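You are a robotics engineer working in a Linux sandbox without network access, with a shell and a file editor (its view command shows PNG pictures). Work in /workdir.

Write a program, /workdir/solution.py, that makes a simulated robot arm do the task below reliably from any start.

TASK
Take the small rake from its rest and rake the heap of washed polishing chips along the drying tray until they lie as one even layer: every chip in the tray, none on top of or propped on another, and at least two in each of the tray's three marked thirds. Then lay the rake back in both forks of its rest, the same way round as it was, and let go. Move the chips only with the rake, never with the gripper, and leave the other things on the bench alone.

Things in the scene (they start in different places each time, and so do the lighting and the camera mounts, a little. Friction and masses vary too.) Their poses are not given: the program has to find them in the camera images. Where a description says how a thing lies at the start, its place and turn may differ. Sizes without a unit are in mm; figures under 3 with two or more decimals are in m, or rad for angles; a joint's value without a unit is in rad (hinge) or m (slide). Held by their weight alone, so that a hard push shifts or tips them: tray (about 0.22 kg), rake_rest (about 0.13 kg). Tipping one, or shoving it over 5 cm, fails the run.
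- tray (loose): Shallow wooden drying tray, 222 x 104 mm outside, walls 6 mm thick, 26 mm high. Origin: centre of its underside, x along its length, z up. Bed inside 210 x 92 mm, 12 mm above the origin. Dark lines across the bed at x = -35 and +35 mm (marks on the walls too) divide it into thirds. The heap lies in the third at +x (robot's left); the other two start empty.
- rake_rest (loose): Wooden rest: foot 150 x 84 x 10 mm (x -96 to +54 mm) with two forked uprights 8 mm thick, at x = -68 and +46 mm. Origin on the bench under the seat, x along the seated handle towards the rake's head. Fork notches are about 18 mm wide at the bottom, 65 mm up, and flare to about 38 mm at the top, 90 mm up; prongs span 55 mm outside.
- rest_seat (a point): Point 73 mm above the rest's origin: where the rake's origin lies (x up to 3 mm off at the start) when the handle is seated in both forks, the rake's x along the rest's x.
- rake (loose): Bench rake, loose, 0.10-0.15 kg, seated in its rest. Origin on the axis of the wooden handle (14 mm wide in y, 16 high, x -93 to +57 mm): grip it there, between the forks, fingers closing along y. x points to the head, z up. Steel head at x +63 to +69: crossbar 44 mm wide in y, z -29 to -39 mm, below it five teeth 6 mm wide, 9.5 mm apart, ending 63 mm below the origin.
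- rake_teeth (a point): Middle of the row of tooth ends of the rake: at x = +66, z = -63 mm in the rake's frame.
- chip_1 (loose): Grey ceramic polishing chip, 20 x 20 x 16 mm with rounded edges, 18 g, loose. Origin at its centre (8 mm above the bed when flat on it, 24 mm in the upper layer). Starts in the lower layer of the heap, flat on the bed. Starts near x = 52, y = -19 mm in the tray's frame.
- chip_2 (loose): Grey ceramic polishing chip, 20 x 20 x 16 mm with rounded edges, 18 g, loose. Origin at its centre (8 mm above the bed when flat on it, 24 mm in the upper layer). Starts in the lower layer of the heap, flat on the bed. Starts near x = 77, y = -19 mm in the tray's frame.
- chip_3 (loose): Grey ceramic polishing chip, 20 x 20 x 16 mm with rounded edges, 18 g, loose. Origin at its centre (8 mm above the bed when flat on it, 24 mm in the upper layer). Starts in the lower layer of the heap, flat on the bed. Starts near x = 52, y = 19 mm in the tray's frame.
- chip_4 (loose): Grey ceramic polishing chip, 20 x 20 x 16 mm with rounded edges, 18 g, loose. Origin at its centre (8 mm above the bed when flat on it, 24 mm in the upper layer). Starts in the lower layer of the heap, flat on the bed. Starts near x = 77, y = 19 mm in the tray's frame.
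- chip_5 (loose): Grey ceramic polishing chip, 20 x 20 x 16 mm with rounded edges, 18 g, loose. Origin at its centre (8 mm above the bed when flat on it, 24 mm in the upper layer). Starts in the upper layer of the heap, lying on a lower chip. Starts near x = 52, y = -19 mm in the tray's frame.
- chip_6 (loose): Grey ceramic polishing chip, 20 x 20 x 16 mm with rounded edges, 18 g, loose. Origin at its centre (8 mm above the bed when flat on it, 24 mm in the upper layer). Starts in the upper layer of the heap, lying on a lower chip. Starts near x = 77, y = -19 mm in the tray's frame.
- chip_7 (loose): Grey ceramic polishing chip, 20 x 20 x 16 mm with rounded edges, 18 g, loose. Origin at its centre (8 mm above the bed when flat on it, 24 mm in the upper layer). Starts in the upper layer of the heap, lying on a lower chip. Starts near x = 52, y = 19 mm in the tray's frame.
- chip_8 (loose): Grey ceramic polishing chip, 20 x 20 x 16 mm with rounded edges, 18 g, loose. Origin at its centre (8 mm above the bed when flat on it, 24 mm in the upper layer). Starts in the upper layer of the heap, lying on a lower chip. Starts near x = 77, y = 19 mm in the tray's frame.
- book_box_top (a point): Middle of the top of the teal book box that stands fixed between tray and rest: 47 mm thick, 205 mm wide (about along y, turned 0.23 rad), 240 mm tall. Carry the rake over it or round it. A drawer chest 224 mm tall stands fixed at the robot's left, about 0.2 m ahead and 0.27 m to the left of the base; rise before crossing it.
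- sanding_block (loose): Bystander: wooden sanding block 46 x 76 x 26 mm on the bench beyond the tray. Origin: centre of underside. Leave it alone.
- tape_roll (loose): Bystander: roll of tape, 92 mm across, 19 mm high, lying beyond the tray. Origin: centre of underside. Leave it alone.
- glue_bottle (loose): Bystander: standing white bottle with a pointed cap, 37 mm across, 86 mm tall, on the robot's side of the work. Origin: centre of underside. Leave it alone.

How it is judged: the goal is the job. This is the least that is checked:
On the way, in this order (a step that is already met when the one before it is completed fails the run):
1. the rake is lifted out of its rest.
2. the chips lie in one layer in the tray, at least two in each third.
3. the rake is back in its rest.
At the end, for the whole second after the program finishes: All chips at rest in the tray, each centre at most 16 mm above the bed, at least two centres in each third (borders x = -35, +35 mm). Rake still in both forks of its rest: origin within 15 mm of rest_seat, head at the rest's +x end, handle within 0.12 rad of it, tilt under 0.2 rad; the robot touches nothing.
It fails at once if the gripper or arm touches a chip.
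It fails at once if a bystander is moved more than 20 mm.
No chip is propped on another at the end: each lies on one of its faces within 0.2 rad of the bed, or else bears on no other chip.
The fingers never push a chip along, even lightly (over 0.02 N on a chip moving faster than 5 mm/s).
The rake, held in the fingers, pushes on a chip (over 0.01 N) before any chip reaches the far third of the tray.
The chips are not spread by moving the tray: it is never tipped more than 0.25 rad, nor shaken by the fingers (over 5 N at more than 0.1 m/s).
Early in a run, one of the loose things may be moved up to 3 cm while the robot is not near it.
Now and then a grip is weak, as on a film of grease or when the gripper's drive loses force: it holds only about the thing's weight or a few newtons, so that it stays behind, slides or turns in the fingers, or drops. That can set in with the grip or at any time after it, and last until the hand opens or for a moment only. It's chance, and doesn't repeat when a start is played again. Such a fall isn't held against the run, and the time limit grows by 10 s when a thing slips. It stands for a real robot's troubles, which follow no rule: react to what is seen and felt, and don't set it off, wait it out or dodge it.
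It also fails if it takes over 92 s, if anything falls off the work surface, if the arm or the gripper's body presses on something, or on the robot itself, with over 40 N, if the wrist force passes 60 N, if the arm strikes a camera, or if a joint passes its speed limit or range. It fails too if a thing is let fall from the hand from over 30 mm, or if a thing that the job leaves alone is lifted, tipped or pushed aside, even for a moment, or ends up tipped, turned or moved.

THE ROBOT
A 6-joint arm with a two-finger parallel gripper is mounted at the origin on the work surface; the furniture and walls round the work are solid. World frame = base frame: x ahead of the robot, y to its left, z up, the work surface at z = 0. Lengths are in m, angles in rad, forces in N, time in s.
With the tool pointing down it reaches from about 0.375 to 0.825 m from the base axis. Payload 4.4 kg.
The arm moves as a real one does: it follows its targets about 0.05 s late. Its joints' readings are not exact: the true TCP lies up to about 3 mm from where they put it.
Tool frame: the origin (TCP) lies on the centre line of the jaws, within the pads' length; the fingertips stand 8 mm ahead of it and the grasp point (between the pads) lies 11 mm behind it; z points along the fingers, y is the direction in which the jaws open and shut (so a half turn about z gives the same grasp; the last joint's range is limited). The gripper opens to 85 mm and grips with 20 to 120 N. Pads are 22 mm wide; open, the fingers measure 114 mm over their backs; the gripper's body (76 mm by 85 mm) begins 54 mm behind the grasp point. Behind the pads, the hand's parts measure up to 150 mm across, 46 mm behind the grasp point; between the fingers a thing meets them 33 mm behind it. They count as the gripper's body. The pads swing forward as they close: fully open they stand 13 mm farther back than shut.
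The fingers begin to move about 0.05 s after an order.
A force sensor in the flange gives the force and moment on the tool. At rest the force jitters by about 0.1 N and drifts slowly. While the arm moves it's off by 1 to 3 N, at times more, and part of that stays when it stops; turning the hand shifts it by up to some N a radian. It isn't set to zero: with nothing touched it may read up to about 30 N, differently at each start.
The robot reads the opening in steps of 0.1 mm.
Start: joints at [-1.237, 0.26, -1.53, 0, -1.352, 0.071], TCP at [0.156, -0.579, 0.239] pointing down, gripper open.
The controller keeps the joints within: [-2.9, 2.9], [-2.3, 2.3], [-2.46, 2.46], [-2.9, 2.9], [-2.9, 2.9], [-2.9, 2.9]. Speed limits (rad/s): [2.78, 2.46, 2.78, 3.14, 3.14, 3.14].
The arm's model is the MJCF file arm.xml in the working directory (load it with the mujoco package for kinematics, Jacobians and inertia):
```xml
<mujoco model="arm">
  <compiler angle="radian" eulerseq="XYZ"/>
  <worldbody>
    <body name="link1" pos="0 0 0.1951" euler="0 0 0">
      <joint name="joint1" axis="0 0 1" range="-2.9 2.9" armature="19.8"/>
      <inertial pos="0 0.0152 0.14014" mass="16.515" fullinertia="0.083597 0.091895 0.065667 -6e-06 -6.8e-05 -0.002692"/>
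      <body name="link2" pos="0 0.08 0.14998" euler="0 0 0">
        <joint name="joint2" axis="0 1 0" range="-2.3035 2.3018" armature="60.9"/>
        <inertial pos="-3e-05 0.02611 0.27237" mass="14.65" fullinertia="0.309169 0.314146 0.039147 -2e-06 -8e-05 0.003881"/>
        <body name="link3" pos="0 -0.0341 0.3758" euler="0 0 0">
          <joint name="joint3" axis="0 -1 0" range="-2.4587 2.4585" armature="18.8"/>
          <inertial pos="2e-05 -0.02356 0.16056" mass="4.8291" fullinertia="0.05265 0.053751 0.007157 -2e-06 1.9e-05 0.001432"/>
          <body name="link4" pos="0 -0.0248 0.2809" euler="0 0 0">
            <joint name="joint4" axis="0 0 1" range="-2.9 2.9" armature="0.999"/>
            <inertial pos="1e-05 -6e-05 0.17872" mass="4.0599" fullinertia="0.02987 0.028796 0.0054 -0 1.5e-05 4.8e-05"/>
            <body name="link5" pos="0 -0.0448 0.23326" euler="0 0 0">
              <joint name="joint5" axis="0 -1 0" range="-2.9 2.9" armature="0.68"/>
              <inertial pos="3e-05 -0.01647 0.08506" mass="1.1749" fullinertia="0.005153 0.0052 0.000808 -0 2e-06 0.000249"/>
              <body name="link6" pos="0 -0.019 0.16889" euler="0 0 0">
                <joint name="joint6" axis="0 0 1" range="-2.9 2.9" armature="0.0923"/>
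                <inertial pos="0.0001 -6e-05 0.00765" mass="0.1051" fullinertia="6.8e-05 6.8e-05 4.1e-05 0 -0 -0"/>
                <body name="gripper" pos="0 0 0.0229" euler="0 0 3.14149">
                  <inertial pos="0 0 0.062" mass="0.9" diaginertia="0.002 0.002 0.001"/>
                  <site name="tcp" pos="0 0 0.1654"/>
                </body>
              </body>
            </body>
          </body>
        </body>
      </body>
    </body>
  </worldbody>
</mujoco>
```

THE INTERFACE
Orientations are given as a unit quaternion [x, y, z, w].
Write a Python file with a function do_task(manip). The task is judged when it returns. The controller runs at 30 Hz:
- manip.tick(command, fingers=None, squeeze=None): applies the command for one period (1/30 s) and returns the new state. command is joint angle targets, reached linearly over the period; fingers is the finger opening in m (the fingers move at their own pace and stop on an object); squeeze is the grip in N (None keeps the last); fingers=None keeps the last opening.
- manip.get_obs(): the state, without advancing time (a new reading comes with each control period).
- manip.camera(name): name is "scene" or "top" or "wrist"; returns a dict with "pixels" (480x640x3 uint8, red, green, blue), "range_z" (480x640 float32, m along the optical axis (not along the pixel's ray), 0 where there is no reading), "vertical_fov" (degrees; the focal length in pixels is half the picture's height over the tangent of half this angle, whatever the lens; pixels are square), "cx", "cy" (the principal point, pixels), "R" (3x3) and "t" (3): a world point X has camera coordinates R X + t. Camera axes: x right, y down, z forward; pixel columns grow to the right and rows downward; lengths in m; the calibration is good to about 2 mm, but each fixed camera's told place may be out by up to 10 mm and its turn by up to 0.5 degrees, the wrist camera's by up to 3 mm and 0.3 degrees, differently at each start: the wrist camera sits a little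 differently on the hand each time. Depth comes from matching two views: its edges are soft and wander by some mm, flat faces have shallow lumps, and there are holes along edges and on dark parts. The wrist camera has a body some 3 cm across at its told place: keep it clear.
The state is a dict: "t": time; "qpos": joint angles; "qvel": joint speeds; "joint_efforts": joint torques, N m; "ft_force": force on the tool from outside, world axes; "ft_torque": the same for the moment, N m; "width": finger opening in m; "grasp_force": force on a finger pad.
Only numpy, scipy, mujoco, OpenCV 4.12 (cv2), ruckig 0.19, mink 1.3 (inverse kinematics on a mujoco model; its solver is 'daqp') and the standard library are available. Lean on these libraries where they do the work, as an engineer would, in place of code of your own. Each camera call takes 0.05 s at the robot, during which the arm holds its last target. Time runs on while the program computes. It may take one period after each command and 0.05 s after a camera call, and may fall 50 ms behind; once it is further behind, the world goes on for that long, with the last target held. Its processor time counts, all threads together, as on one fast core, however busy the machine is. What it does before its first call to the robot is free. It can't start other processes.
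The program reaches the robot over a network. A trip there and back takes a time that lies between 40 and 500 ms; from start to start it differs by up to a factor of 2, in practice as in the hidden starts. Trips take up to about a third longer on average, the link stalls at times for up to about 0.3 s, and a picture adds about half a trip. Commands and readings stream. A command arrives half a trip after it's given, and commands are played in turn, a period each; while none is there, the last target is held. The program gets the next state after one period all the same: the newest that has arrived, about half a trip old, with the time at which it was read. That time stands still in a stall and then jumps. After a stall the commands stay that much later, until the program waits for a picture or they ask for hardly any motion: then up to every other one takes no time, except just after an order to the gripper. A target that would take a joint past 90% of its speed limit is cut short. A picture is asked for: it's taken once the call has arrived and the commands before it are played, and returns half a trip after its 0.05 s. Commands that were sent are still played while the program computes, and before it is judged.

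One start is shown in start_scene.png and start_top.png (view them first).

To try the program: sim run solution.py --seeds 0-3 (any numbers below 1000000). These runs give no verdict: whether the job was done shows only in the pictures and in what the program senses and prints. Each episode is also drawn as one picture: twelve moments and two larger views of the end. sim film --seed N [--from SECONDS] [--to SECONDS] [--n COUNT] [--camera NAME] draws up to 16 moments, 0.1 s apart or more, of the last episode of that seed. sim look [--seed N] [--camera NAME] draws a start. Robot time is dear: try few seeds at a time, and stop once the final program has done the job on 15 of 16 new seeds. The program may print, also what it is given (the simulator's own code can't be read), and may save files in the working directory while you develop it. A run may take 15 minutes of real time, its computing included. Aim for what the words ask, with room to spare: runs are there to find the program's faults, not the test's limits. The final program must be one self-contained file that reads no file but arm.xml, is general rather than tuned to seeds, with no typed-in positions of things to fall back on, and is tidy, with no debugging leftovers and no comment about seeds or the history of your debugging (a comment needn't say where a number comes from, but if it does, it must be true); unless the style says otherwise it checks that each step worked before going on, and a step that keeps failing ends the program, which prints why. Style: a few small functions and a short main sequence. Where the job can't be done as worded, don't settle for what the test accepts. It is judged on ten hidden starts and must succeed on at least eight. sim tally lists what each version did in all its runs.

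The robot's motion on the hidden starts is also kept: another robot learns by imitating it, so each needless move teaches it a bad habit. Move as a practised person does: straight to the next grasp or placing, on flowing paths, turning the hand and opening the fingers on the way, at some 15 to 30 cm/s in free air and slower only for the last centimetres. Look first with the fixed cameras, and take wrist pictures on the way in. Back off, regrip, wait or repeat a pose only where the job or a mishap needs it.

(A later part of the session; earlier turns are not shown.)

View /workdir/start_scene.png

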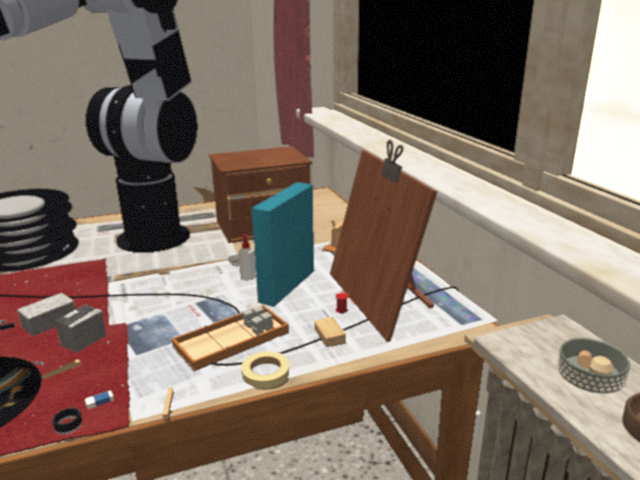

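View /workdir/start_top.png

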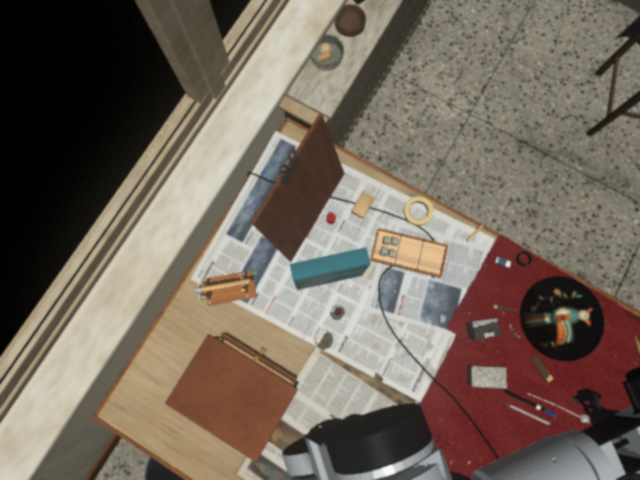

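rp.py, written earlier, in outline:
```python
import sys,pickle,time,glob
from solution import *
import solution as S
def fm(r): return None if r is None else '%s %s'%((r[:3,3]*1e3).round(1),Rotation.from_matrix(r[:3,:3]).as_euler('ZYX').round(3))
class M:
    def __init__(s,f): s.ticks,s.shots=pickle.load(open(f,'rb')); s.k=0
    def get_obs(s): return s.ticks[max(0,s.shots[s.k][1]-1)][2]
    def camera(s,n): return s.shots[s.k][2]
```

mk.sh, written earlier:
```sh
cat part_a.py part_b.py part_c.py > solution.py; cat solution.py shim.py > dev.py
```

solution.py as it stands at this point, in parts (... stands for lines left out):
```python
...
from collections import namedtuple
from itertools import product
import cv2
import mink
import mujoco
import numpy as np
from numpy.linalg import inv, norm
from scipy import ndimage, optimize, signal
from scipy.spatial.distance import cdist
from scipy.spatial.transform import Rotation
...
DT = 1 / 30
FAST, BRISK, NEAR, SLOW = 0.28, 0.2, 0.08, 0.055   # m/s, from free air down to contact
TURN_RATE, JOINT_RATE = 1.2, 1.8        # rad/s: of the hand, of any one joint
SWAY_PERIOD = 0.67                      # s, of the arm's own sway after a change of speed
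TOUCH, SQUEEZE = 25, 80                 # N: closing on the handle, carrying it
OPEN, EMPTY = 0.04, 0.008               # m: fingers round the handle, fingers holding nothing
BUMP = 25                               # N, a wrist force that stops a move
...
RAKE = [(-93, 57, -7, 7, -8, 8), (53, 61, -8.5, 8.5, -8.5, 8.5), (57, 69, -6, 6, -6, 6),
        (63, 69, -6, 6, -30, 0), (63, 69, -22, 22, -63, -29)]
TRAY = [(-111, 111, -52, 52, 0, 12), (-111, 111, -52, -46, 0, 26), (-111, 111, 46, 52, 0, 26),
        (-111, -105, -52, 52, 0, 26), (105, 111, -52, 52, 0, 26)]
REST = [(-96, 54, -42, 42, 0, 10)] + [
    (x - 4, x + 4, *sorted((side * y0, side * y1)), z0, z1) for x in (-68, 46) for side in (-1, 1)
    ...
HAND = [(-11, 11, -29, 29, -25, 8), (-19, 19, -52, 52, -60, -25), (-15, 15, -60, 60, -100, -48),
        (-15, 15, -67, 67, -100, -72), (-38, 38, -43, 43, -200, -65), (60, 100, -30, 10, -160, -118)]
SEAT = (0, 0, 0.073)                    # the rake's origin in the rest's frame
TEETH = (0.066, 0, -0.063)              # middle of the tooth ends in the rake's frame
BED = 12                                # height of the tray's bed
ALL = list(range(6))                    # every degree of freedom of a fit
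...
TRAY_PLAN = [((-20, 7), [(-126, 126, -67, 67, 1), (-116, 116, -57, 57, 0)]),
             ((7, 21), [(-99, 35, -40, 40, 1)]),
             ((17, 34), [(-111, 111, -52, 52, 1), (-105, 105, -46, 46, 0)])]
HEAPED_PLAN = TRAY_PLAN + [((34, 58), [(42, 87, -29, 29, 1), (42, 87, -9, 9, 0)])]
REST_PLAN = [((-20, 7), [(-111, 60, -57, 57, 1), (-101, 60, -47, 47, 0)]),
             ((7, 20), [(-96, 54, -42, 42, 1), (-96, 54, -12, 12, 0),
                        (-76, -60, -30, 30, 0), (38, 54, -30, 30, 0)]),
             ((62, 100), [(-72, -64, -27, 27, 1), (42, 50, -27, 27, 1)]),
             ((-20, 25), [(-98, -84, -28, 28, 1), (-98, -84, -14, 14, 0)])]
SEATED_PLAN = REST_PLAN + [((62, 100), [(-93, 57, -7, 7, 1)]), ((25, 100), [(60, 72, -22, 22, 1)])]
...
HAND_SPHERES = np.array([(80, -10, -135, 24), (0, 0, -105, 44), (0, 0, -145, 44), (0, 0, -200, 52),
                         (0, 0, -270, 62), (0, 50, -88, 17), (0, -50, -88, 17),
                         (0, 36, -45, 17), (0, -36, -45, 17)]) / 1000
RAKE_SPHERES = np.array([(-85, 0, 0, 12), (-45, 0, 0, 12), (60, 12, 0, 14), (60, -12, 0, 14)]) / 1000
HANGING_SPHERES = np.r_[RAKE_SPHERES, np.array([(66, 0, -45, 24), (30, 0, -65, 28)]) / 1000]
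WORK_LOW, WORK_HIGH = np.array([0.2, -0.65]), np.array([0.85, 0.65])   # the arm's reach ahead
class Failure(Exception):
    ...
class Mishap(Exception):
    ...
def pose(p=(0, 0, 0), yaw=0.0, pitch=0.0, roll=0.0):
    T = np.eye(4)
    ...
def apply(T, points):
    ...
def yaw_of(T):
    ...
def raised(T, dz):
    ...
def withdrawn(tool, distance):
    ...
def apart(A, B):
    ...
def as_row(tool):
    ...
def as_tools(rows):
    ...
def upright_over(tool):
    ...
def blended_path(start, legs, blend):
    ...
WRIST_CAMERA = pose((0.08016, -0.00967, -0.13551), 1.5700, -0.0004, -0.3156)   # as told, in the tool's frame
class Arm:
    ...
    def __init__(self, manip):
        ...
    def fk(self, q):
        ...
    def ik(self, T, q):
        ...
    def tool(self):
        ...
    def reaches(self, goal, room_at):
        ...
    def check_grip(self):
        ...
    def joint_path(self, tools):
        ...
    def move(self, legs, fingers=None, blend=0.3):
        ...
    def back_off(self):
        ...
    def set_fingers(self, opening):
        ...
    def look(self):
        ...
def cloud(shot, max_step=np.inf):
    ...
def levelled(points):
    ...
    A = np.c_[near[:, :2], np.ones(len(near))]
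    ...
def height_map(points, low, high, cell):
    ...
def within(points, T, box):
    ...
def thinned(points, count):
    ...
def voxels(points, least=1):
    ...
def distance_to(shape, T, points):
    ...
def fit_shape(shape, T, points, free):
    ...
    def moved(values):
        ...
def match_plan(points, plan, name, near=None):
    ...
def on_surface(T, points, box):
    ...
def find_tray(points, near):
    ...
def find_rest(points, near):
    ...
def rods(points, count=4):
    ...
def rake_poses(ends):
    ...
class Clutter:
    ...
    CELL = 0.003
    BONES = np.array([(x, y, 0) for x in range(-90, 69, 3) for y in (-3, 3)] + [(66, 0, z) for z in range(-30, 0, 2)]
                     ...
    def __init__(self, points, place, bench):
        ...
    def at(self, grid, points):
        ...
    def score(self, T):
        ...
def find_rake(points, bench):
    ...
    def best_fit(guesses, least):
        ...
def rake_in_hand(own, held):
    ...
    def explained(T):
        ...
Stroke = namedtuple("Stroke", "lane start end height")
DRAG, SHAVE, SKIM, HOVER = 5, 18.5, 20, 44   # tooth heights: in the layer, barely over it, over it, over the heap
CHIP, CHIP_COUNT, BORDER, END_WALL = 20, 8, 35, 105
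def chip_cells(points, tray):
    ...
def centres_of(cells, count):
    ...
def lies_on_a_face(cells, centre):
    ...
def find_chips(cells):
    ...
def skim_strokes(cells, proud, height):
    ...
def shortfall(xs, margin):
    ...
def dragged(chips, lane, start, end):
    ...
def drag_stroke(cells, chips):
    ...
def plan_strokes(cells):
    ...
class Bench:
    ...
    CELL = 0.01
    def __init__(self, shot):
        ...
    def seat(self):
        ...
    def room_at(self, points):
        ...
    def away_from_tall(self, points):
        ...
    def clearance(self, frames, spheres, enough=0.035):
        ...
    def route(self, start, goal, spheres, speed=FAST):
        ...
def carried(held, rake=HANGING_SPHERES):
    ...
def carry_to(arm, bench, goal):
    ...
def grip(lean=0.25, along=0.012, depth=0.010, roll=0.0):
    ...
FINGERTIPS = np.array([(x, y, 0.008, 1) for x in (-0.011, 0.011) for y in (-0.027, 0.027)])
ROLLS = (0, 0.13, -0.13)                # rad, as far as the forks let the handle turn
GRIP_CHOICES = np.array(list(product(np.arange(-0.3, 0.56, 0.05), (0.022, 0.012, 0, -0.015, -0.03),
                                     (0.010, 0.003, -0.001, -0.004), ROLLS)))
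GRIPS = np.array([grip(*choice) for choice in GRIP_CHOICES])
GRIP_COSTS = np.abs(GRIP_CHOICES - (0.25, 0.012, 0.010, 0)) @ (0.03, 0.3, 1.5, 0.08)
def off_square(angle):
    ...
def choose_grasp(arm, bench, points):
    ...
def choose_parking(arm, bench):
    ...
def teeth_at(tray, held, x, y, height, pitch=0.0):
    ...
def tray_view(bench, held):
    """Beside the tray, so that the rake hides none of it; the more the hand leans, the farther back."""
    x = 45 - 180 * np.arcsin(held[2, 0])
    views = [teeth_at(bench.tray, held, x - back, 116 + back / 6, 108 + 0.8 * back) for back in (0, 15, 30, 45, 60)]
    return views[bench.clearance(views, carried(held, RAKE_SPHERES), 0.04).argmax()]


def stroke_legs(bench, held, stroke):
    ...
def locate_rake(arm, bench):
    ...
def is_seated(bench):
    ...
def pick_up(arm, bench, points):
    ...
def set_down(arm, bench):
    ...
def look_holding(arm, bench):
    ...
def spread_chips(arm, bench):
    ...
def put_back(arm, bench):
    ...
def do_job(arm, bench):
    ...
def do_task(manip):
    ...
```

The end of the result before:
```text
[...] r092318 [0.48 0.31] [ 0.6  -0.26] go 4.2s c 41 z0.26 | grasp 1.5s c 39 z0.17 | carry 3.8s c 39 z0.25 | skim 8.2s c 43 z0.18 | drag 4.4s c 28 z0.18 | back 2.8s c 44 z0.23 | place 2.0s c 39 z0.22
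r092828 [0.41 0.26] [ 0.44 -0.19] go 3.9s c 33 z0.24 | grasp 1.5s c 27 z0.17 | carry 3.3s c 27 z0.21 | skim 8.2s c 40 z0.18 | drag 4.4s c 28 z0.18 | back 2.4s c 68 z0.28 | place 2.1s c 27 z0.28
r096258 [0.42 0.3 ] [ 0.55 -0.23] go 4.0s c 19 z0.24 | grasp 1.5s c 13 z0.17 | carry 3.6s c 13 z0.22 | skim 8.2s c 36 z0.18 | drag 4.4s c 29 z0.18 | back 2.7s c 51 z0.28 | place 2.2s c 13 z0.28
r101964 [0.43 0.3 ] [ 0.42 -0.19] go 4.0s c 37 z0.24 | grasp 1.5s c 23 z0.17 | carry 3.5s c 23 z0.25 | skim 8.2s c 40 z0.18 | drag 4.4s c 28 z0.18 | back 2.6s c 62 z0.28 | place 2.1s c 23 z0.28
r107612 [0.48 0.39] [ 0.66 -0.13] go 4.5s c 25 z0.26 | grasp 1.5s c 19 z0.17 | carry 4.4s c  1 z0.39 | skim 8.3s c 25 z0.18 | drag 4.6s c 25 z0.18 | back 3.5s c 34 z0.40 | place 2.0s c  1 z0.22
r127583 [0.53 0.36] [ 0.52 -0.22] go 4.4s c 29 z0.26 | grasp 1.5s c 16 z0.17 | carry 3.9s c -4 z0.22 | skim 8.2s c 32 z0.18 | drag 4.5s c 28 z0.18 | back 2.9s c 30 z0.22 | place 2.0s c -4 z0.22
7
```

```bash
cd /workdir; cat > t16.py <<'E'
from rp import *
seen=set()
for f in sorted(glob.glob('data/r*.pkl'),key=lambda f:-int(f[-9:-4])):
    m=M(f)
    if f[5:12] in seen or len(m.shots)<4: continue
    seen.add(f[5:12]);B=Bench(m.camera('top'));A=Arm(m);m.k=1
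    P,_=A.look();r=find_rest(P,B.rest);m.k=4 if '107612' in f else 2
    P,tool=A.look();t=find_tray(P,B.tray)
    print(f[5:12],'rest',((r-B.rest)[:2,3]*1e3).round(),round(yaw_of(r)-yaw_of(B.rest),2),'tray',t[:2,3].round(3),((t-B.tray)[:2,3]*1e3).round(),round(yaw_of(t)-yaw_of(B.tray),2))
    if '107612' in f: cv2.imwrite('pics/w.png',cv2.resize(m.shots[0][2]['pixels'][140:340,160:500,::-1],None,fx=4,fy=4))
E
python t16.py
```

View /workdir/pics/w.png

```text
r107612 rest [-1. -9.] -0.05 tray [ 0.658 -0.135] [ 3. -6.] -0.04
r033889 rest [-6.  8.] 0.06 tray [ 0.569 -0.232] [-2. 11.] -0.01
r044516 rest [ 5. -7.] 0.03 tray [ 0.515 -0.236] [16. -5.] 0.08
r078497 rest [-2. -6.] -0.06 tray [ 0.608 -0.24 ] [ 1. -9.] 0.04
r101964 rest [5. 3.] -0.02 tray [ 0.426 -0.185] [5. 4.] -0.04
r092318 rest [-4.  9.] 0.07 tray [ 0.606 -0.248] [5. 7.] 0.0
r092828 rest [ 4. -6.] -0.01 tray [ 0.442 -0.194] [ 3. -5.] -0.04
r054761 rest [-1.  5.] 0.02 tray [ 0.593 -0.209] [4. 4.] 0.05
r054456 rest [-0. 16.] -0.03 tray [ 0.571 -0.225] [-0. 12.] -0.03
r077946 rest [-7. -9.] 0.0 tray [ 0.55  -0.231] [ -9. -12.] -0.03
r053999 rest [-4. -5.] 0.0 tray [ 0.564 -0.239] [-1. -8.] -0.01
r090682 rest [ 4. -2.] 0.02 tray [ 0.609 -0.211] [14.  2.] 0.02
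r061422 rest [-3. -3.] 0.0 tray [ 0.571 -0.265] [ 6. -4.] 0.05
r052426 rest [-1.  8.] 0.03 tray [ 0.51  -0.216] [5. 9.] 0.01
r096258 rest [-9.  0.] -0.06 tray [ 0.546 -0.234] [-7. -3.] -0.05
r127583 rest [-6. -3.] 0.02 tray [ 0.518 -0.229] [ 1. -4.] 0.03
r046961 rest [-1. -1.] 0.0 tray [ 0.578 -0.234] [ 1. -3.] -0.04
r063144 rest [10.  1.] 0.01 tray [ 0.478 -0.215] [15. -2.] -0.04
r075935 rest [-4.  8.] 0.03 tray [ 0.557 -0.257] [ 4. 10.] 0.01
r087778 rest [-5.  3.] -0.02 tray [ 0.532 -0.233] [-3. -2.] -0.05
```

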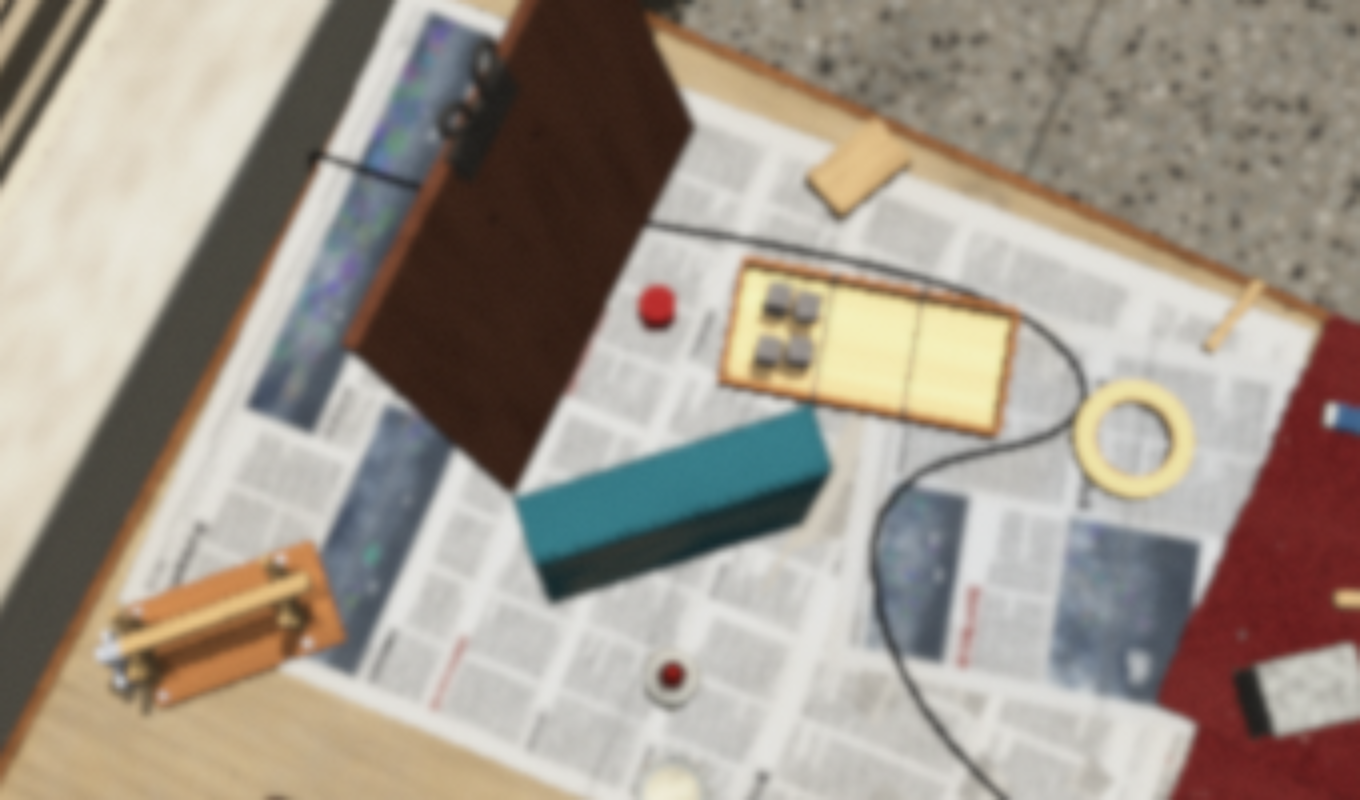

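```bash
cd /workdir; python - <<'E'
s=open('part_c.py').read()
s=s.replace("""    views = [teeth_at(bench.tray, held, x - back, 116 + back / 6, 108 + 0.8 * back) for back in (0, 15, 30, 45, 60)]
""","""    views = [teeth_at(bench.tray, held, x - back, side + back / 6 * np.sign(side), 108 + 0.8 * back)
             for side, back in ((116, 0), (116, 15), (116, 30), (116, 45), (-92, 0), (-92, 30), (116, 60))]
""")
open('part_c.py','w').write(s)
E
sh mk.sh; python t15.py | grep 107612; cat solution.py; wc solution.py; awk 'length>120' solution.py
```

```text
r107612 [0.48 0.39] [ 0.66 -0.13] go 4.5s c 25 z0.26 | grasp 1.5s c 19 z0.17 | carry 4.4s c  1 z0.39 | skim 8.3s c 25 z0.18 | drag 4.6s c 25 z0.18 | back 3.5s c 34 z0.40 | place 2.0s c  1 z0.22
"""Rake a heap of chips into one even layer, then lay the rake back in its rest.

The top camera gives rough places; wrist pictures taken on the way in give exact ones. Strokes just
over the bottom layer sweep the upper chips down, and a stroke on the bed then shares the chips out.
Poses (4x4) and point clouds are in metres; shapes, chips and strokes are in millimetres.
"""
from collections import namedtuple
from itertools import product

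import cv2
import mink
import mujoco
import numpy as np
from numpy.linalg import inv, norm
from scipy import ndimage, optimize, signal
from scipy.spatial.distance import cdist
from scipy.spatial.transform import Rotation

cv2.setNumThreads(1)

DT = 1 / 30
FAST, BRISK, NEAR, SLOW = 0.28, 0.2, 0.08, 0.055   # m/s, from free air down to contact
TURN_RATE, JOINT_RATE = 1.2, 1.8        # rad/s: of the hand, of any one joint
SWAY_PERIOD = 0.67                      # s, of the arm's own sway after a change of speed
TOUCH, SQUEEZE = 25, 80                 # N: closing on the handle, carrying it
OPEN, EMPTY = 0.04, 0.008               # m: fingers round the handle, fingers holding nothing
BUMP = 25                               # N, a wrist force that stops a move

# Shapes are boxes (x0, x1, y0, y1, z0, z1) in the thing's own frame.
RAKE = [(-93, 57, -7, 7, -8, 8), (53, 61, -8.5, 8.5, -8.5, 8.5), (57, 69, -6, 6, -6, 6),
        (63, 69, -6, 6, -30, 0), (63, 69, -22, 22, -63, -29)]
TRAY = [(-111, 111, -52, 52, 0, 12), (-111, 111, -52, -46, 0, 26), (-111, 111, 46, 52, 0, 26),
        (-111, -105, -52, 52, 0, 26), (105, 111, -52, 52, 0, 26)]
REST = [(-96, 54, -42, 42, 0, 10)] + [
    (x - 4, x + 4, *sorted((side * y0, side * y1)), z0, z1) for x in (-68, 46) for side in (-1, 1)
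    for y0, y1, z0, z1 in ((0, 16, 10, 65), (11, 20, 62, 74), (15, 24, 70, 82), (19, 27.5, 78, 90))]
HAND = [(-11, 11, -29, 29, -25, 8), (-19, 19, -52, 52, -60, -25), (-15, 15, -60, 60, -100, -48),
        (-15, 15, -67, 67, -100, -72), (-38, 38, -43, 43, -200, -65), (60, 100, -30, 10, -160, -118)]
SEAT = (0, 0, 0.073)                    # the rake's origin in the rest's frame
TEETH = (0.066, 0, -0.063)              # middle of the tooth ends in the rake's frame
BED = 12                                # height of the tray's bed
ALL = list(range(6))                    # every degree of freedom of a fit

# Plan views: a band of heights, and the rectangles (x0, x1, y0, y1, in or out) that lie in it.
TRAY_PLAN = [((-20, 7), [(-126, 126, -67, 67, 1), (-116, 116, -57, 57, 0)]),
             ((7, 21), [(-99, 35, -40, 40, 1)]),
             ((17, 34), [(-111, 111, -52, 52, 1), (-105, 105, -46, 46, 0)])]
HEAPED_PLAN = TRAY_PLAN + [((34, 58), [(42, 87, -29, 29, 1), (42, 87, -9, 9, 0)])]
REST_PLAN = [((-20, 7), [(-111, 60, -57, 57, 1), (-101, 60, -47, 47, 0)]),
             ((7, 20), [(-96, 54, -42, 42, 1), (-96, 54, -12, 12, 0),
                        (-76, -60, -30, 30, 0), (38, 54, -30, 30, 0)]),
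             ((62, 100), [(-72, -64, -27, 27, 1), (42, 50, -27, 27, 1)]),
             ((-20, 25), [(-98, -84, -28, 28, 1), (-98, -84, -14, 14, 0)])]
SEATED_PLAN = REST_PLAN + [((62, 100), [(-93, 57, -7, 7, 1)]), ((25, 100), [(60, 72, -22, 22, 1)])]

# Spheres (x, y, z, radius) round the camera, wrist and knuckles in the tool's frame, and round the rake.
HAND_SPHERES = np.array([(80, -10, -135, 24), (0, 0, -105, 44), (0, 0, -145, 44), (0, 0, -200, 52),
                         (0, 0, -270, 62), (0, 50, -88, 17), (0, -50, -88, 17),
                         (0, 36, -45, 17), (0, -36, -45, 17)]) / 1000
RAKE_SPHERES = np.array([(-85, 0, 0, 12), (-45, 0, 0, 12), (60, 12, 0, 14), (60, -12, 0, 14)]) / 1000
HANGING_SPHERES = np.r_[RAKE_SPHERES, np.array([(66, 0, -45, 24), (30, 0, -65, 28)]) / 1000]
WORK_LOW, WORK_HIGH = np.array([0.2, -0.65]), np.array([0.85, 0.65])   # the arm's reach ahead


class Failure(Exception):
    """A step cannot be done."""


class Mishap(Exception):
    """A step went wrong and is worth another try."""


# ---------------------------------------------------------------- geometry

def pose(p=(0, 0, 0), yaw=0.0, pitch=0.0, roll=0.0):
    T = np.eye(4)
    T[:3, :3] = Rotation.from_euler("ZYX", [yaw, pitch, roll]).as_matrix()
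    T[:3, 3] = p
    return T


def apply(T, points):
    return points @ T[:3, :3].T + T[:3, 3]


def yaw_of(T):
    return np.arctan2(T[1, 0], T[0, 0])


def raised(T, dz):
    return pose((0, 0, dz)) @ T


def withdrawn(tool, distance):
    """The tool moved as nearly straight up as sliding out of the jaws allows."""
    up = (0, 0, 1) - tool[2, 1] * tool[:3, 1]
    return pose(distance * up / norm(up)) @ tool


def apart(A, B):
    """Distance and angle between two poses."""
    return norm(A[:3, 3] - B[:3, 3]), Rotation.from_matrix(A[:3, :3] @ B[:3, :3].T).magnitude()


def as_row(tool):
    """Position and angles from pointing down; the yaw is kept on the side the last joint can reach."""
    yaw, pitch, roll = Rotation.from_matrix(tool[:3, :3] * (1, -1, -1)).as_euler("ZYX")
    bearing = np.arctan2(tool[1, 3], tool[0, 3])
    return np.r_[tool[:3, 3], bearing + (yaw - bearing + np.pi) % (2 * np.pi) - np.pi, pitch, roll]


def as_tools(rows):
    tools = np.tile(np.eye(4), (len(rows), 1, 1))
    tools[:, :3, :3] = Rotation.from_euler("ZYX", rows[:, 3:]).as_matrix() * (1, -1, -1)
    tools[:, :3, 3] = rows[:, :3]
    return tools


def upright_over(tool):
    """A pose over the tool's with the roll taken out, where the hand can turn freely."""
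    return as_tools(np.array([as_row(tool) * (1, 1, 0, 1, 1, 0) + (0, 0, 0.17, 0, 0, 0)]))[0]


def blended_path(start, legs, blend):
    """One pose a period along straight legs (pose, speed), rounded off so as not to set the arm swaying."""
    knots = np.array([as_row(start)] + [as_row(T) for T, _ in legs])
    steps = np.diff(knots, axis=0)
    spans = np.maximum(norm(steps[:, :3], axis=1) / [speed for _, speed in legs],
                       norm(steps[:, 3:], axis=1) / TURN_RATE)
    times = np.r_[0, np.cumsum(spans + 1e-6)]
    echo = np.r_[0.6, np.zeros(round(SWAY_PERIOD / 2 / DT) - 1), 0.4]
    window = np.convolve(np.hanning(round(blend / DT) + 2)[1:-1], echo)
    t = np.arange(DT, times[-1] + len(window) * DT, DT)
    rows = np.transpose([np.interp(t, times, x) for x in (knots - knots[0]).T])
    return as_tools(knots[0] + signal.lfilter(window, window.sum(), rows, axis=0))


# ---------------------------------------------------------------- the arm

WRIST_CAMERA = pose((0.08016, -0.00967, -0.13551), 1.5700, -0.0004, -0.3156)   # as told, in the tool's frame


class Arm:
    """Streams tool paths to the robot and watches the wrist force and the grip."""

    def __init__(self, manip):
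        self.config = mink.Configuration(mujoco.MjModel.from_xml_path("arm.xml"))
        self.task = mink.FrameTask("tcp", "site", position_cost=1.0, orientation_cost=0.3)
        self.limits = [mink.ConfigurationLimit(self.config.model, min_distance_from_limits=0.04)]
        self.manip = manip
        self.obs = manip.get_obs()
        self.q = self.obs["qpos"].copy()
        self.offset = self.obs["ft_force"].copy()   # the force sensor's reading in free air, which drifts
        self.squeeze = TOUCH
        self.held = None                # the rake's pose in the tool's frame while it is gripped

    def fk(self, q):
        self.config.update(q)
        return self.config.get_transform_frame_to_world("tcp", "site").as_matrix()

    def ik(self, T, q):
        self.config.update(q)
        self.task.set_target(mink.SE3.from_matrix(T))
        for _ in range(2):
            step = mink.solve_ik(self.config, [self.task], 1.0, "daqp", 1e-5, limits=self.limits)
            self.config.integrate_inplace(step, 1.0)
        return self.config.q

    @property
    def tool(self):
        return self.fk(self.q)

    def reaches(self, goal, room_at):
        """Whether the joints get there clear of their limits and of a straight wrist, with room for the forearm."""
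        q, over = self.q, as_row(upright_over(goal))
        for T in as_tools(np.r_[np.linspace(as_row(self.tool), over, 12), np.linspace(over, as_row(goal), 8)]):
            q = self.ik(T, q)
            if q[4] > -0.4 or max(apart(self.fk(q), T)) > 0.003:
                return False
        forearm = np.linspace(self.config.data.body("link4").xpos, self.config.data.body("link5").xpos, 4)
        return room_at(forearm).min() > 0.1 and forearm[:, 2].min() > 0.12

    def check_grip(self):
        if self.held is not None and self.obs["width"] < EMPTY:
            raise Mishap("the rake has left the fingers")

    def joint_path(self, tools):
        """Joint targets for the tool poses, slowed wherever a joint would have to hurry."""
        for T in tools:
            q = self.ik(T, self.q)
            if apart(self.fk(q), T)[0] > 0.005:
                raise Failure("the way leads out of the arm's reach")
            periods = int(np.abs(q - self.q).max() / (JOINT_RATE * DT)) + 1
            yield from np.linspace(self.q, q, periods + 1)[1:]

    def move(self, legs, fingers=None, blend=0.3):
        for self.q in self.joint_path(blended_path(self.tool, legs, blend)):
            if self.held is not None:   # built up gradually, as the pads swing forward under load
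                self.squeeze = min(self.squeeze + 2, SQUEEZE)
            self.obs = self.manip.tick(self.q, fingers, self.squeeze)
            self.check_grip()
            self.offset += 0.02 * (self.obs["ft_force"] - self.offset)
            if norm(self.obs["ft_force"] - self.offset) > BUMP:
                self.back_off()
                raise Mishap("the hand has run into something")

    def back_off(self):
        for self.q in np.linspace(self.q, self.ik(raised(self.fk(self.obs["qpos"]), 0.01), self.q), 10):
            self.obs = self.manip.tick(self.q)

    def set_fingers(self, opening):
        """Work the fingers until they get there or stop on something, and return their opening."""
        self.squeeze, self.held = TOUCH, None
        for _ in range(45):
            self.obs = self.manip.tick(self.q, opening, self.squeeze)
            gripping = opening == 0 and self.obs["grasp_force"] > TOUCH / 2
            if gripping or abs(self.obs["width"] - opening) < 0.006:
                break
        return self.obs["width"]

    def look(self):
        """World points from a wrist picture, less the hand's own, and the tool's pose when it was taken."""
        shot = self.manip.camera("wrist")
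        self.obs = self.manip.get_obs()
        self.check_grip()
        tool = inv(WRIST_CAMERA @ np.r_[np.c_[shot["R"], shot["t"]], [(0, 0, 0, 1)]])
        points = cloud(shot, max_step=0.012)
        x, y, z = apply(inv(tool), points).T
        between_pads = (np.abs(y) < 0.0045) & (z > -0.04)
        own = (np.abs(x) < 0.045) & (z < -0.04) | (np.abs(x) < 0.022) & (z < 0.012) & ~between_pads
        return points[~(own & (np.abs(y) < 0.085))], tool


# ---------------------------------------------------------------- seeing

def cloud(shot, max_step=np.inf):
    """World points of a picture, leaving out those smeared across a step in depth."""
    depth, square = shot["range_z"], np.ones((3, 3), np.uint8)
    step = cv2.dilate(depth, square) - cv2.erode(np.where(depth > 0, depth, np.float32(9)), square)
    v, u = np.nonzero((depth > 0) & (step < max_step))
    focal = len(depth) / 2 / np.tan(np.radians(shot["vertical_fov"]) / 2)
    rays = np.c_[(u - shot["cx"]) / focal, (v - shot["cy"]) / focal, np.ones(len(u))]
    return (rays * depth[v, u, None] - shot["t"]) @ shot["R"]


def levelled(points):
    """The points with heights taken from the plane of the bench."""
    near = points[np.abs(points[:, 2]) < 0.03][::11]
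    A = np.c_[near[:, :2], np.ones(len(near))]
    plane = np.array([0, 0, np.percentile(near[:, 2], 35)])
    for tolerance in (0.008, 0.006, 0.004, 0.004):
        on = np.abs(near[:, 2] - A @ plane) < tolerance
        plane = np.linalg.lstsq(A[on], near[on, 2], rcond=None)[0]
    return np.c_[points[:, :2], points[:, 2] - points[:, :2] @ plane[:2] - plane[2]]


def height_map(points, low, high, cell):
    """The highest point in each cell; NaN where there is none."""
    shape = np.ceil((high - low) / cell).astype(int)
    ij = np.floor((points[:, :2] - low) / cell).astype(int)
    inside = np.all((ij >= 0) & (ij < shape), axis=1)
    heights = np.full(shape, -np.inf)
    np.maximum.at(heights, tuple(ij[inside].T), points[inside, 2])
    return np.where(np.isfinite(heights), heights, np.nan)


def within(points, T, box):
    """The points inside a box in the frame T."""
    low, high = np.reshape(box, (3, 2)).T / 1000
    local = apply(inv(T), points)
    return points[np.all((local > low) & (local < high), axis=1)]


def thinned(points, count):
    return points[np.random.default_rng(0).permutation(len(points))[:count]]


def voxels(points, least=1):
    """One point from each 3 mm cube that holds at least so many."""
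    _, first, count = np.unique(np.floor(points / 0.003) @ (1, 1e4, 1e8), return_index=True, return_counts=True)
    return points[first[count >= least]]


def distance_to(shape, T, points):
    """Signed distance in mm from the points to a shape at pose T, its edges a little rounded."""
    low, high = np.array(shape, float).reshape(-1, 3, 2).T[..., None]
    radius = np.minimum(3, (high - low).min(0) / 4)
    local = 1000 * (points - T[:3, 3]) @ T[:3, :3]
    d = np.abs(local.T[:, None] - (low + high) / 2) - (high - low) / 2 + radius
    return (norm(np.maximum(d, 0), axis=0) + np.minimum(d.max(0), 0) - radius).min(0)


def fit_shape(shape, T, points, free):
    """Refine the pose T of a shape; `free` indexes (x, y, z, yaw, pitch, roll) in its own frame."""
    def moved(values):
        step = np.zeros(6)
        step[free] = values
        return T @ pose(step[:3] / 1000, *step[3:] / 100)

    points = thinned(points, 8000)
    values = np.zeros(len(free))
    for reach, scale in ((8, 3.0), (4, 1.0)):
        near = points[distance_to(shape, moved(values), points) < reach][:1500]
        values = optimize.least_squares(
            lambda v: np.r_[distance_to(shape, moved(v), near), 0.05 * v], values,
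            loss="soft_l1", f_scale=scale, x_scale=1.0, max_nfev=12, ftol=1e-4).x
    return moved(values)


def match_plan(points, plan, name, near=None):
    """Where a plan view best fits the heights: anywhere in reach, or close to the pose `near`."""
    if near is None:
        low, high, cell, yaws = WORK_LOW - 0.1, WORK_HIGH + 0.1, 0.006, np.arange(-np.pi, np.pi, 0.14)
    else:
        low, high, cell = near[:2, 3] - 0.205, near[:2, 3] + 0.205, 0.0035
        yaws = yaw_of(near) + np.arange(-0.36, 0.37, 0.06)
    heights = height_map(points[points[:, 2] < 0.11], low, high, cell)
    floor = np.percentile(heights[np.abs(heights) < 0.03], 35)
< truncated lines 320-585 >
...rake, self.rake_lost = self.seat, False
        self.chips_even = False
        robot = (points[:, 0] < 0.3) & (points[:, 1] < 0.1)
        rest = distance_to([(-105, 80, -50, 50, 0, 105)], self.rest, points) < 10
        heights = np.nan_to_num(height_map(points[~robot & ~rest], WORK_LOW, WORK_HIGH, self.CELL))
        heights = ndimage.grey_opening(ndimage.grey_closing(heights, 2), 2)
        free = np.arange(0.5, 60) * self.CELL > np.where(heights > 0.012, heights, 0)[..., None]
        self.room = ndimage.distance_transform_edt(free, self.CELL) - self.CELL / 2

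    @property
    def seat(self):
        return self.rest @ pose(SEAT)

    def room_at(self, points):
        index = (points - (*WORK_LOW, 0)) / self.CELL - 0.5
        return ndimage.map_coordinates(self.room, index.T, order=1, mode="nearest").T

    def away_from_tall(self, points):
        return self.room_at(np.c_[points[:, :2], np.full(len(points), 0.14)]) > 0.015

    def clearance(self, frames, spheres, enough=0.035):
        """For each frame, the least gap between its spheres and the things on the bench, the rest apart."""
        frames = np.asarray(frames)
        centres = spheres[:, :3] @ frames[:, :3, :3].transpose(0, 2, 1) + frames[:, None, :3, 3]
        return np.minimum((self.room_at(centres) - spheres[:, 3]).min(1), enough)

    def route(self, start, goal, spheres, speed=FAST):
        """Legs of a short way from start to goal that keeps the spheres clear."""
        share = np.linspace(0, 1, 41)
        straight = as_tools(np.linspace(as_row(start), as_row(goal), len(share)))
        length, (first, last) = apart(start, goal)[0], self.clearance([start, goal], spheres, 1) - 0.005
        wanted = np.minimum(0.04, np.minimum(first + 0.3 * length * share, last + 0.3 * length * (1 - share)))
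        best = np.inf
        for dx, dy, dz, k in product((0, -0.03, 0.03, -0.06, -0.09, -0.12), (0, -0.04),
                                     np.arange(0, 0.25, 0.04), (20, 8, 14, 26, 32)):
            tools = straight.copy()
            tools[:, :3, 3] += np.outer(np.interp(share, [0, share[k], 1], [0, 1, 0]), (dx, dy, dz))
            travel = norm(np.diff(tools[:, :3, 3], axis=0), axis=1).sum()
            if travel < best:
                tight = wanted - self.clearance(tools, spheres, wanted)
                cramped = np.maximum(0, 0.34 - norm(tools[:, :2, 3], axis=1))
                cost = travel * (1 + 250 * np.sum(tight ** 2 + cramped ** 2))
                if cost < best:
                    best, via = cost, tools[k]
        return [(via, speed), (goal, speed)]


def carried(held, rake=HANGING_SPHERES):
    """Spheres round the hand and the rake in it."""
    return np.r_[HAND_SPHERES, np.c_[apply(held, rake[:, :3]), rake[:, 3]]]


def carry_to(arm, bench, goal):
    """Lift the rake clear of whatever it is in, and carry it to the goal."""
    start, legs = arm.tool, []
    if start[2, 3] < 0.14:
        legs = [(raised(start, 0.015), NEAR), (raised(start, 0.185 - start[2, 3]), BRISK)]
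        start = legs[-1][0]
    arm.move(legs + bench.route(start, goal, carried(arm.held)), blend=0.4)


def grip(lean=0.25, along=0.012, depth=0.010, roll=0.0):
    """The tool's pose in the rake's frame: camera over the head, hand leaning towards the tail."""
    return pose(roll=roll) @ pose((along, 0, 0), pitch=-lean, roll=np.pi) @ pose((0, 0, depth))


FINGERTIPS = np.array([(x, y, 0.008, 1) for x in (-0.011, 0.011) for y in (-0.027, 0.027)])
ROLLS = (0, 0.13, -0.13)                # rad, as far as the forks let the handle turn
GRIP_CHOICES = np.array(list(product(np.arange(-0.3, 0.56, 0.05), (0.022, 0.012, 0, -0.015, -0.03),
                                     (0.010, 0.003, -0.001, -0.004), ROLLS)))
GRIPS = np.array([grip(*choice) for choice in GRIP_CHOICES])
GRIP_COSTS = np.abs(GRIP_CHOICES - (0.25, 0.012, 0.010, 0)) @ (0.03, 0.3, 1.5, 0.08)


def off_square(angle):
    return (angle + np.pi / 4) % (np.pi / 2) - np.pi / 4


def choose_grasp(arm, bench, points):
    """The plainest grasp of the handle that touches nothing else, here, at the tray or at the rest."""
    roll = np.arctan2(bench.rake[2, 1], bench.rake[2, 2])
    tilt = np.clip(off_square(roll), -0.4, 0.4) * (abs(off_square(roll)) > 0.25 and bench.rake[2, 3] > 0.035)
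    upright = bench.rake @ pose(roll=tilt - roll)
    places = [upright]
    if abs(roll) < np.pi / 4:
        places += [bench.seat] + [teeth_at(bench.tray, np.eye(4), END_WALL, y, DRAG) for y in (-20, 20)]
    room = np.array([bench.clearance(place @ GRIPS, HAND_SPHERES, 0.02) for place in places])
    cost = GRIP_COSTS + 100 * np.sum((0.02 - room) ** 2, axis=0)
    floor = bench.rest[2, 3]
    lowest = ((upright @ GRIPS)[:, 2] @ FINGERTIPS.T).min(1)
    others = voxels(within(points, upright, (-200, 160, -90, 90, -90, 220)), least=5)
    others = others[(distance_to(RAKE, bench.rake, others) > 5) & (others[:, 2] > floor + 0.008)]
    tall = others[others[:, 2] > 0.11]
    others = np.vstack([others] + [tall - (0, 0, dz) for dz in (0.02, 0.04, 0.06, 0.08)])
    for i in np.argsort(cost):
        grasp = upright @ GRIPS[i]
        if (room[0, i] > -0.008 and lowest[i] > floor + 0.002
                and np.sum(distance_to(HAND, grasp, others) < 2.5) < 3 and arm.reaches(grasp, bench.room_at)):
            return grasp
    raise Failure("there is no room to grip the rake where it lies")


def choose_parking(arm, bench):
    """A tool pose that stands the rake on its teeth on a bare patch of the bench nearby."""
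    on_side = arm.held[1, 1] > -0.7
    here = arm.tool @ arm.held
    if on_side:                         # nearly upright, on teeth and tail, so that it tips the rest of the way
        stances = product((-0.42, 0.42), np.arange(-3, 3.1, 0.3), (-0.33,))
    else:
        stances = product((0,), (0, -0.3, 0.3), (-0.33, -0.15, 0))
    places = np.array([pose((x, y, bench.tray[2, 3] + 0.001))
                       for x, y in product(np.arange(0.34, 0.6, 0.02), np.arange(-0.4, 0.3, 0.03))
                       if norm(bench.rest[:2, 3] - (x, y)) > 0.3])
    footprint = np.array([(x, 0, 0.005, 0) for x in (0.01, -0.04, -0.08, -0.12, -0.16)])
    options = []
    for roll, turn, pitch in stances:
        spots = places @ pose(yaw=yaw_of(here) + turn)
        tools = spots @ pose((0, 0, 0.022 * abs(roll)), 0, pitch, roll) @ pose(np.negative(TEETH)) @ inv(arm.held)
        lean = np.arccos(-tools[0, 2, 2])
        lowest = (tools[0, 2, :3] @ HAND_SPHERES[:, :3].T + tools[0, 2, 3] - HAND_SPHERES[:, 3]).min()
        if lean < (1.35 if on_side else 1.1) and lowest > 0.006:
            clear = (bench.clearance(spots, footprint, 1) > 0.045) & (bench.clearance(tools, HAND_SPHERES) > 0.03)
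            costs = norm(tools[:, :3, 3] - here[:3, 3], axis=1) + 0.2 * pitch
            costs += 0.08 * abs(as_row(tools[np.argmin(costs)])[3] - as_row(arm.tool)[3])
            options += sorted(zip(costs[clear], tools[clear]), key=lambda option: option[0])[:8]
    for _, tool in sorted(options, key=lambda option: option[0])[:200]:
        if arm.reaches(tool, bench.room_at):
            return tool
    raise Failure("there is nowhere to set the rake down for a new grip")


def teeth_at(tray, held, x, y, height, pitch=0.0):
    """The tool pose that puts the rake's teeth at a place in the tray."""
    return tray @ pose(np.array([x, y, BED + height]) / 1000, pitch=pitch) @ pose(np.negative(TEETH)) @ inv(held)


def tray_view(bench, held):
    """Beside the tray, so that the rake hides none of it; the more the hand leans, the farther back."""
    x = 45 - 180 * np.arcsin(held[2, 0])
    views = [teeth_at(bench.tray, held, x - back, side + back / 6 * np.sign(side), 108 + 0.8 * back)
             for side, back in ((116, 0), (116, 15), (116, 30), (116, 45), (-92, 0), (-92, 30), (116, 60))]
    return views[bench.clearance(views, carried(held, RAKE_SPHERES), 0.04).argmax()]


def stroke_legs(bench, held, stroke):
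    """Down, along and up again; with the handle lowered a little if the camera would be short of room."""
    lane, start, end, height = stroke
    pitches = (0, -0.08, -0.16)
    nearest = [teeth_at(bench.tray, held, max(start, end), lane, height, pitch) for pitch in pitches]
    pitch = pitches[bench.clearance(nearest, HAND_SPHERES[:1], 0.015).argmax()]
    back = end + 3 * np.sign(start - end)
    return [(teeth_at(bench.tray, held, x, lane, z, pitch), speed) for x, z, speed in (
        (start, HOVER, BRISK), (start, height + 10, NEAR), (start, height, SLOW),
        (end, height, NEAR if height == DRAG else SLOW), (back, height + 4, SLOW / 2), (back, HOVER, NEAR))]


# ---------------------------------------------------------------- the steps

def locate_rake(arm, bench):
    """Bring the empty hand over the rake and measure it; search from higher up if it has fallen."""
    for back, height in ((0.015, 0.175), (0.09, 0.28), (0.0, 0.36), (0.2, 0.36))[bench.rake_lost:]:
        over = pose((*bench.rake[:2, 3], height), yaw_of(bench.rake)) @ pose((-back, 0, 0))
        views = [raised(over, dz) @ grip() for dz in (0, 0.02, 0.04, 0.08, 0.12)]
        view = views[bench.clearance(views, HAND_SPHERES, 0.02).argmax()]
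        start = withdrawn(arm.tool, 0.05 * (arm.tool[2, 3] < 0.14))
        arm.move([(start, BRISK)] + bench.route(start, view, HAND_SPHERES), fingers=OPEN, blend=0.4)
        points, _ = arm.look()
        if apart(bench.rake, bench.seat)[0] < 0.1:
            seen = inv(bench.rest) @ bench.rake
            bench.rest = find_rest(points, bench.rest)
            bench.rake = bench.rest @ seen
        rake = find_rake(points, bench)
        if rake is not None:
            bench.rake, bench.rake_lost = rake, False
            return points
    raise Failure("cannot find the rake")


def is_seated(bench):
    off = inv(bench.seat) @ bench.rake
    return norm(off[:3, 3]) < 0.01 and off[0, 0] > np.cos(0.08) and off[2, 2] > np.cos(0.16)


def pick_up(arm, bench, points):
    grasp = choose_grasp(arm, bench, points)
    arm.move([(withdrawn(grasp, 0.05), BRISK), (withdrawn(grasp, 0.02), 1.5 * NEAR), (grasp, NEAR)])
    if not 0.011 < arm.set_fingers(0) < 0.021:
        arm.set_fingers(OPEN)
        raise Mishap("the fingers did not close on the handle")
    held = inv(grasp) @ bench.rake
    arm.held = held @ pose(roll=off_square(np.arctan2(held[1, 2], held[1, 1])))   # the pads square it up
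    if len(within(apply(bench.rake, RAKE_SPHERES[:, :3]), bench.tray, (-125, 125, -66, 66, -50, 150))):
        bench.chips_even = False        # it lay in the tray, so the chips need another look
    if arm.held[1, 1] > -0.7:
        set_down(arm, bench)
        raise Mishap("the rake lay on its side")


def set_down(arm, bench):
    """Stand the rake on the bench and let go, so that it can be gripped afresh."""
    parked = choose_parking(arm, bench)
    carry_to(arm, bench, upright_over(parked))
    arm.move([(raised(parked, 0.06), BRISK), (raised(parked, 0.015), NEAR), (parked, SLOW)])
    bench.rake = parked @ arm.held
    arm.set_fingers(OPEN + 0.012)
    if abs(parked[2, 1]) > 0.5:         # the hand is on its side: draw it out lengthwise
        clear = parked @ pose((0, 0, -0.065))
        arm.move([(clear, NEAR), (raised(clear, 0.08), BRISK), (upright_over(parked), BRISK)])


def look_holding(arm, bench):
    """A wrist picture, which also updates the rake's pose in the hand and tells whether it has slipped."""
    points, tool = arm.look()
    near = within(points, tool, (-110, 130, -28, 28, -60, 120))
    near = near[bench.away_from_tall(near) & (near[:, 2] > tool[2, 3] - 0.115)]
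    before, arm.held = arm.held, rake_in_hand(thinned(apply(inv(tool), near), 3000), arm.held)
    slide = norm((arm.held - before)[[0, 2], 3])
    return points, slide > 0.006 or apart(before, arm.held)[1] > 0.15


def spread_chips(arm, bench):
    carry_to(arm, bench, tray_view(bench, arm.held))
    for _ in range(10):
        points, slipped = look_holding(arm, bench)
        bench.tray = find_tray(points, bench.tray)
        if slipped:
            set_down(arm, bench)
            raise Mishap("the rake slipped in the fingers")
        strokes = plan_strokes(chip_cells(points, bench.tray))
        if not strokes:
            bench.chips_even = True
            return
        legs = [leg for stroke in strokes for leg in stroke_legs(bench, arm.held, stroke)]
        spheres = carried(arm.held, RAKE_SPHERES)
        arm.move(bench.route(arm.tool, legs[0][0], spheres, BRISK) + legs[1:]
                 + bench.route(legs[-1][0], tray_view(bench, arm.held), spheres, BRISK))
    raise Failure("the chips will not lie in one even layer")


def put_back(arm, bench):
    views = [bench.rest @ pose((x, y, z)) @ inv(arm.held)
             for z in (0.23, 0.26, 0.29) for x in (-0.06, -0.04) for y in (0.06, 0.045, 0.075)]
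    carry_to(arm, bench, views[bench.clearance(views, carried(arm.held)).argmax()])
    points, slipped = look_holding(arm, bench)
    bench.rest = find_rest(points, bench.rest)
    seats = [bench.seat @ pose(roll=roll) @ inv(arm.held) for roll in ROLLS]
    room = bench.clearance(seats, HAND_SPHERES, 0.012)
    seated = seats[np.argmax(room - 0.03 * np.abs(ROLLS))]
    between_forks = -0.04 < inv(arm.held)[0, 3] < 0.027
    if slipped and not (between_forks and room.max() > 0.01):
        set_down(arm, bench)
        raise Mishap("the rake slipped in the fingers")
    above = raised(seated, 0.105)
    arm.move(bench.route(arm.tool, above, carried(arm.held))
             + [(raised(seated, 0.02), 0.13), (raised(seated, 0.0005), SLOW)])
    bench.rake = bench.seat
    arm.set_fingers(OPEN)


def do_job(arm, bench):
    """Carry on from wherever things stand; True once the chips are even and the rake is seen in its rest."""
    if arm.held is not None and arm.obs["width"] < EMPTY:
        bench.rake, bench.rake_lost = arm.fk(arm.obs["qpos"]) @ arm.held, True
        arm.held = None
    if arm.held is None:
        points = locate_rake(arm, bench)
        if bench.chips_even and is_seated(bench):
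            return True
        pick_up(arm, bench, points)
    if not bench.chips_even:
        spread_chips(arm, bench)
    put_back(arm, bench)
    return False


def do_task(manip):
    arm, mishaps = Arm(manip), []
    try:
        bench = Bench(manip.camera("top"))
        for _ in range(8):
            try:
                if do_job(arm, bench):
                    print("Done: the chips lie in one even layer and the rake is in its rest.")
                    return
            except Mishap as mishap:
                mishaps.append(str(mishap))
                if mishaps.count(str(mishap)) == 3:
                    raise Failure(f"for the third time, {mishap}")
                print("Trying again:", mishap)
        raise Failure("the rake is still not seen in its rest after eight tries")
    except (Failure, Mishap) as reason:
        print("Stopped:", reason)
  875  5610 42565 solution.py
```

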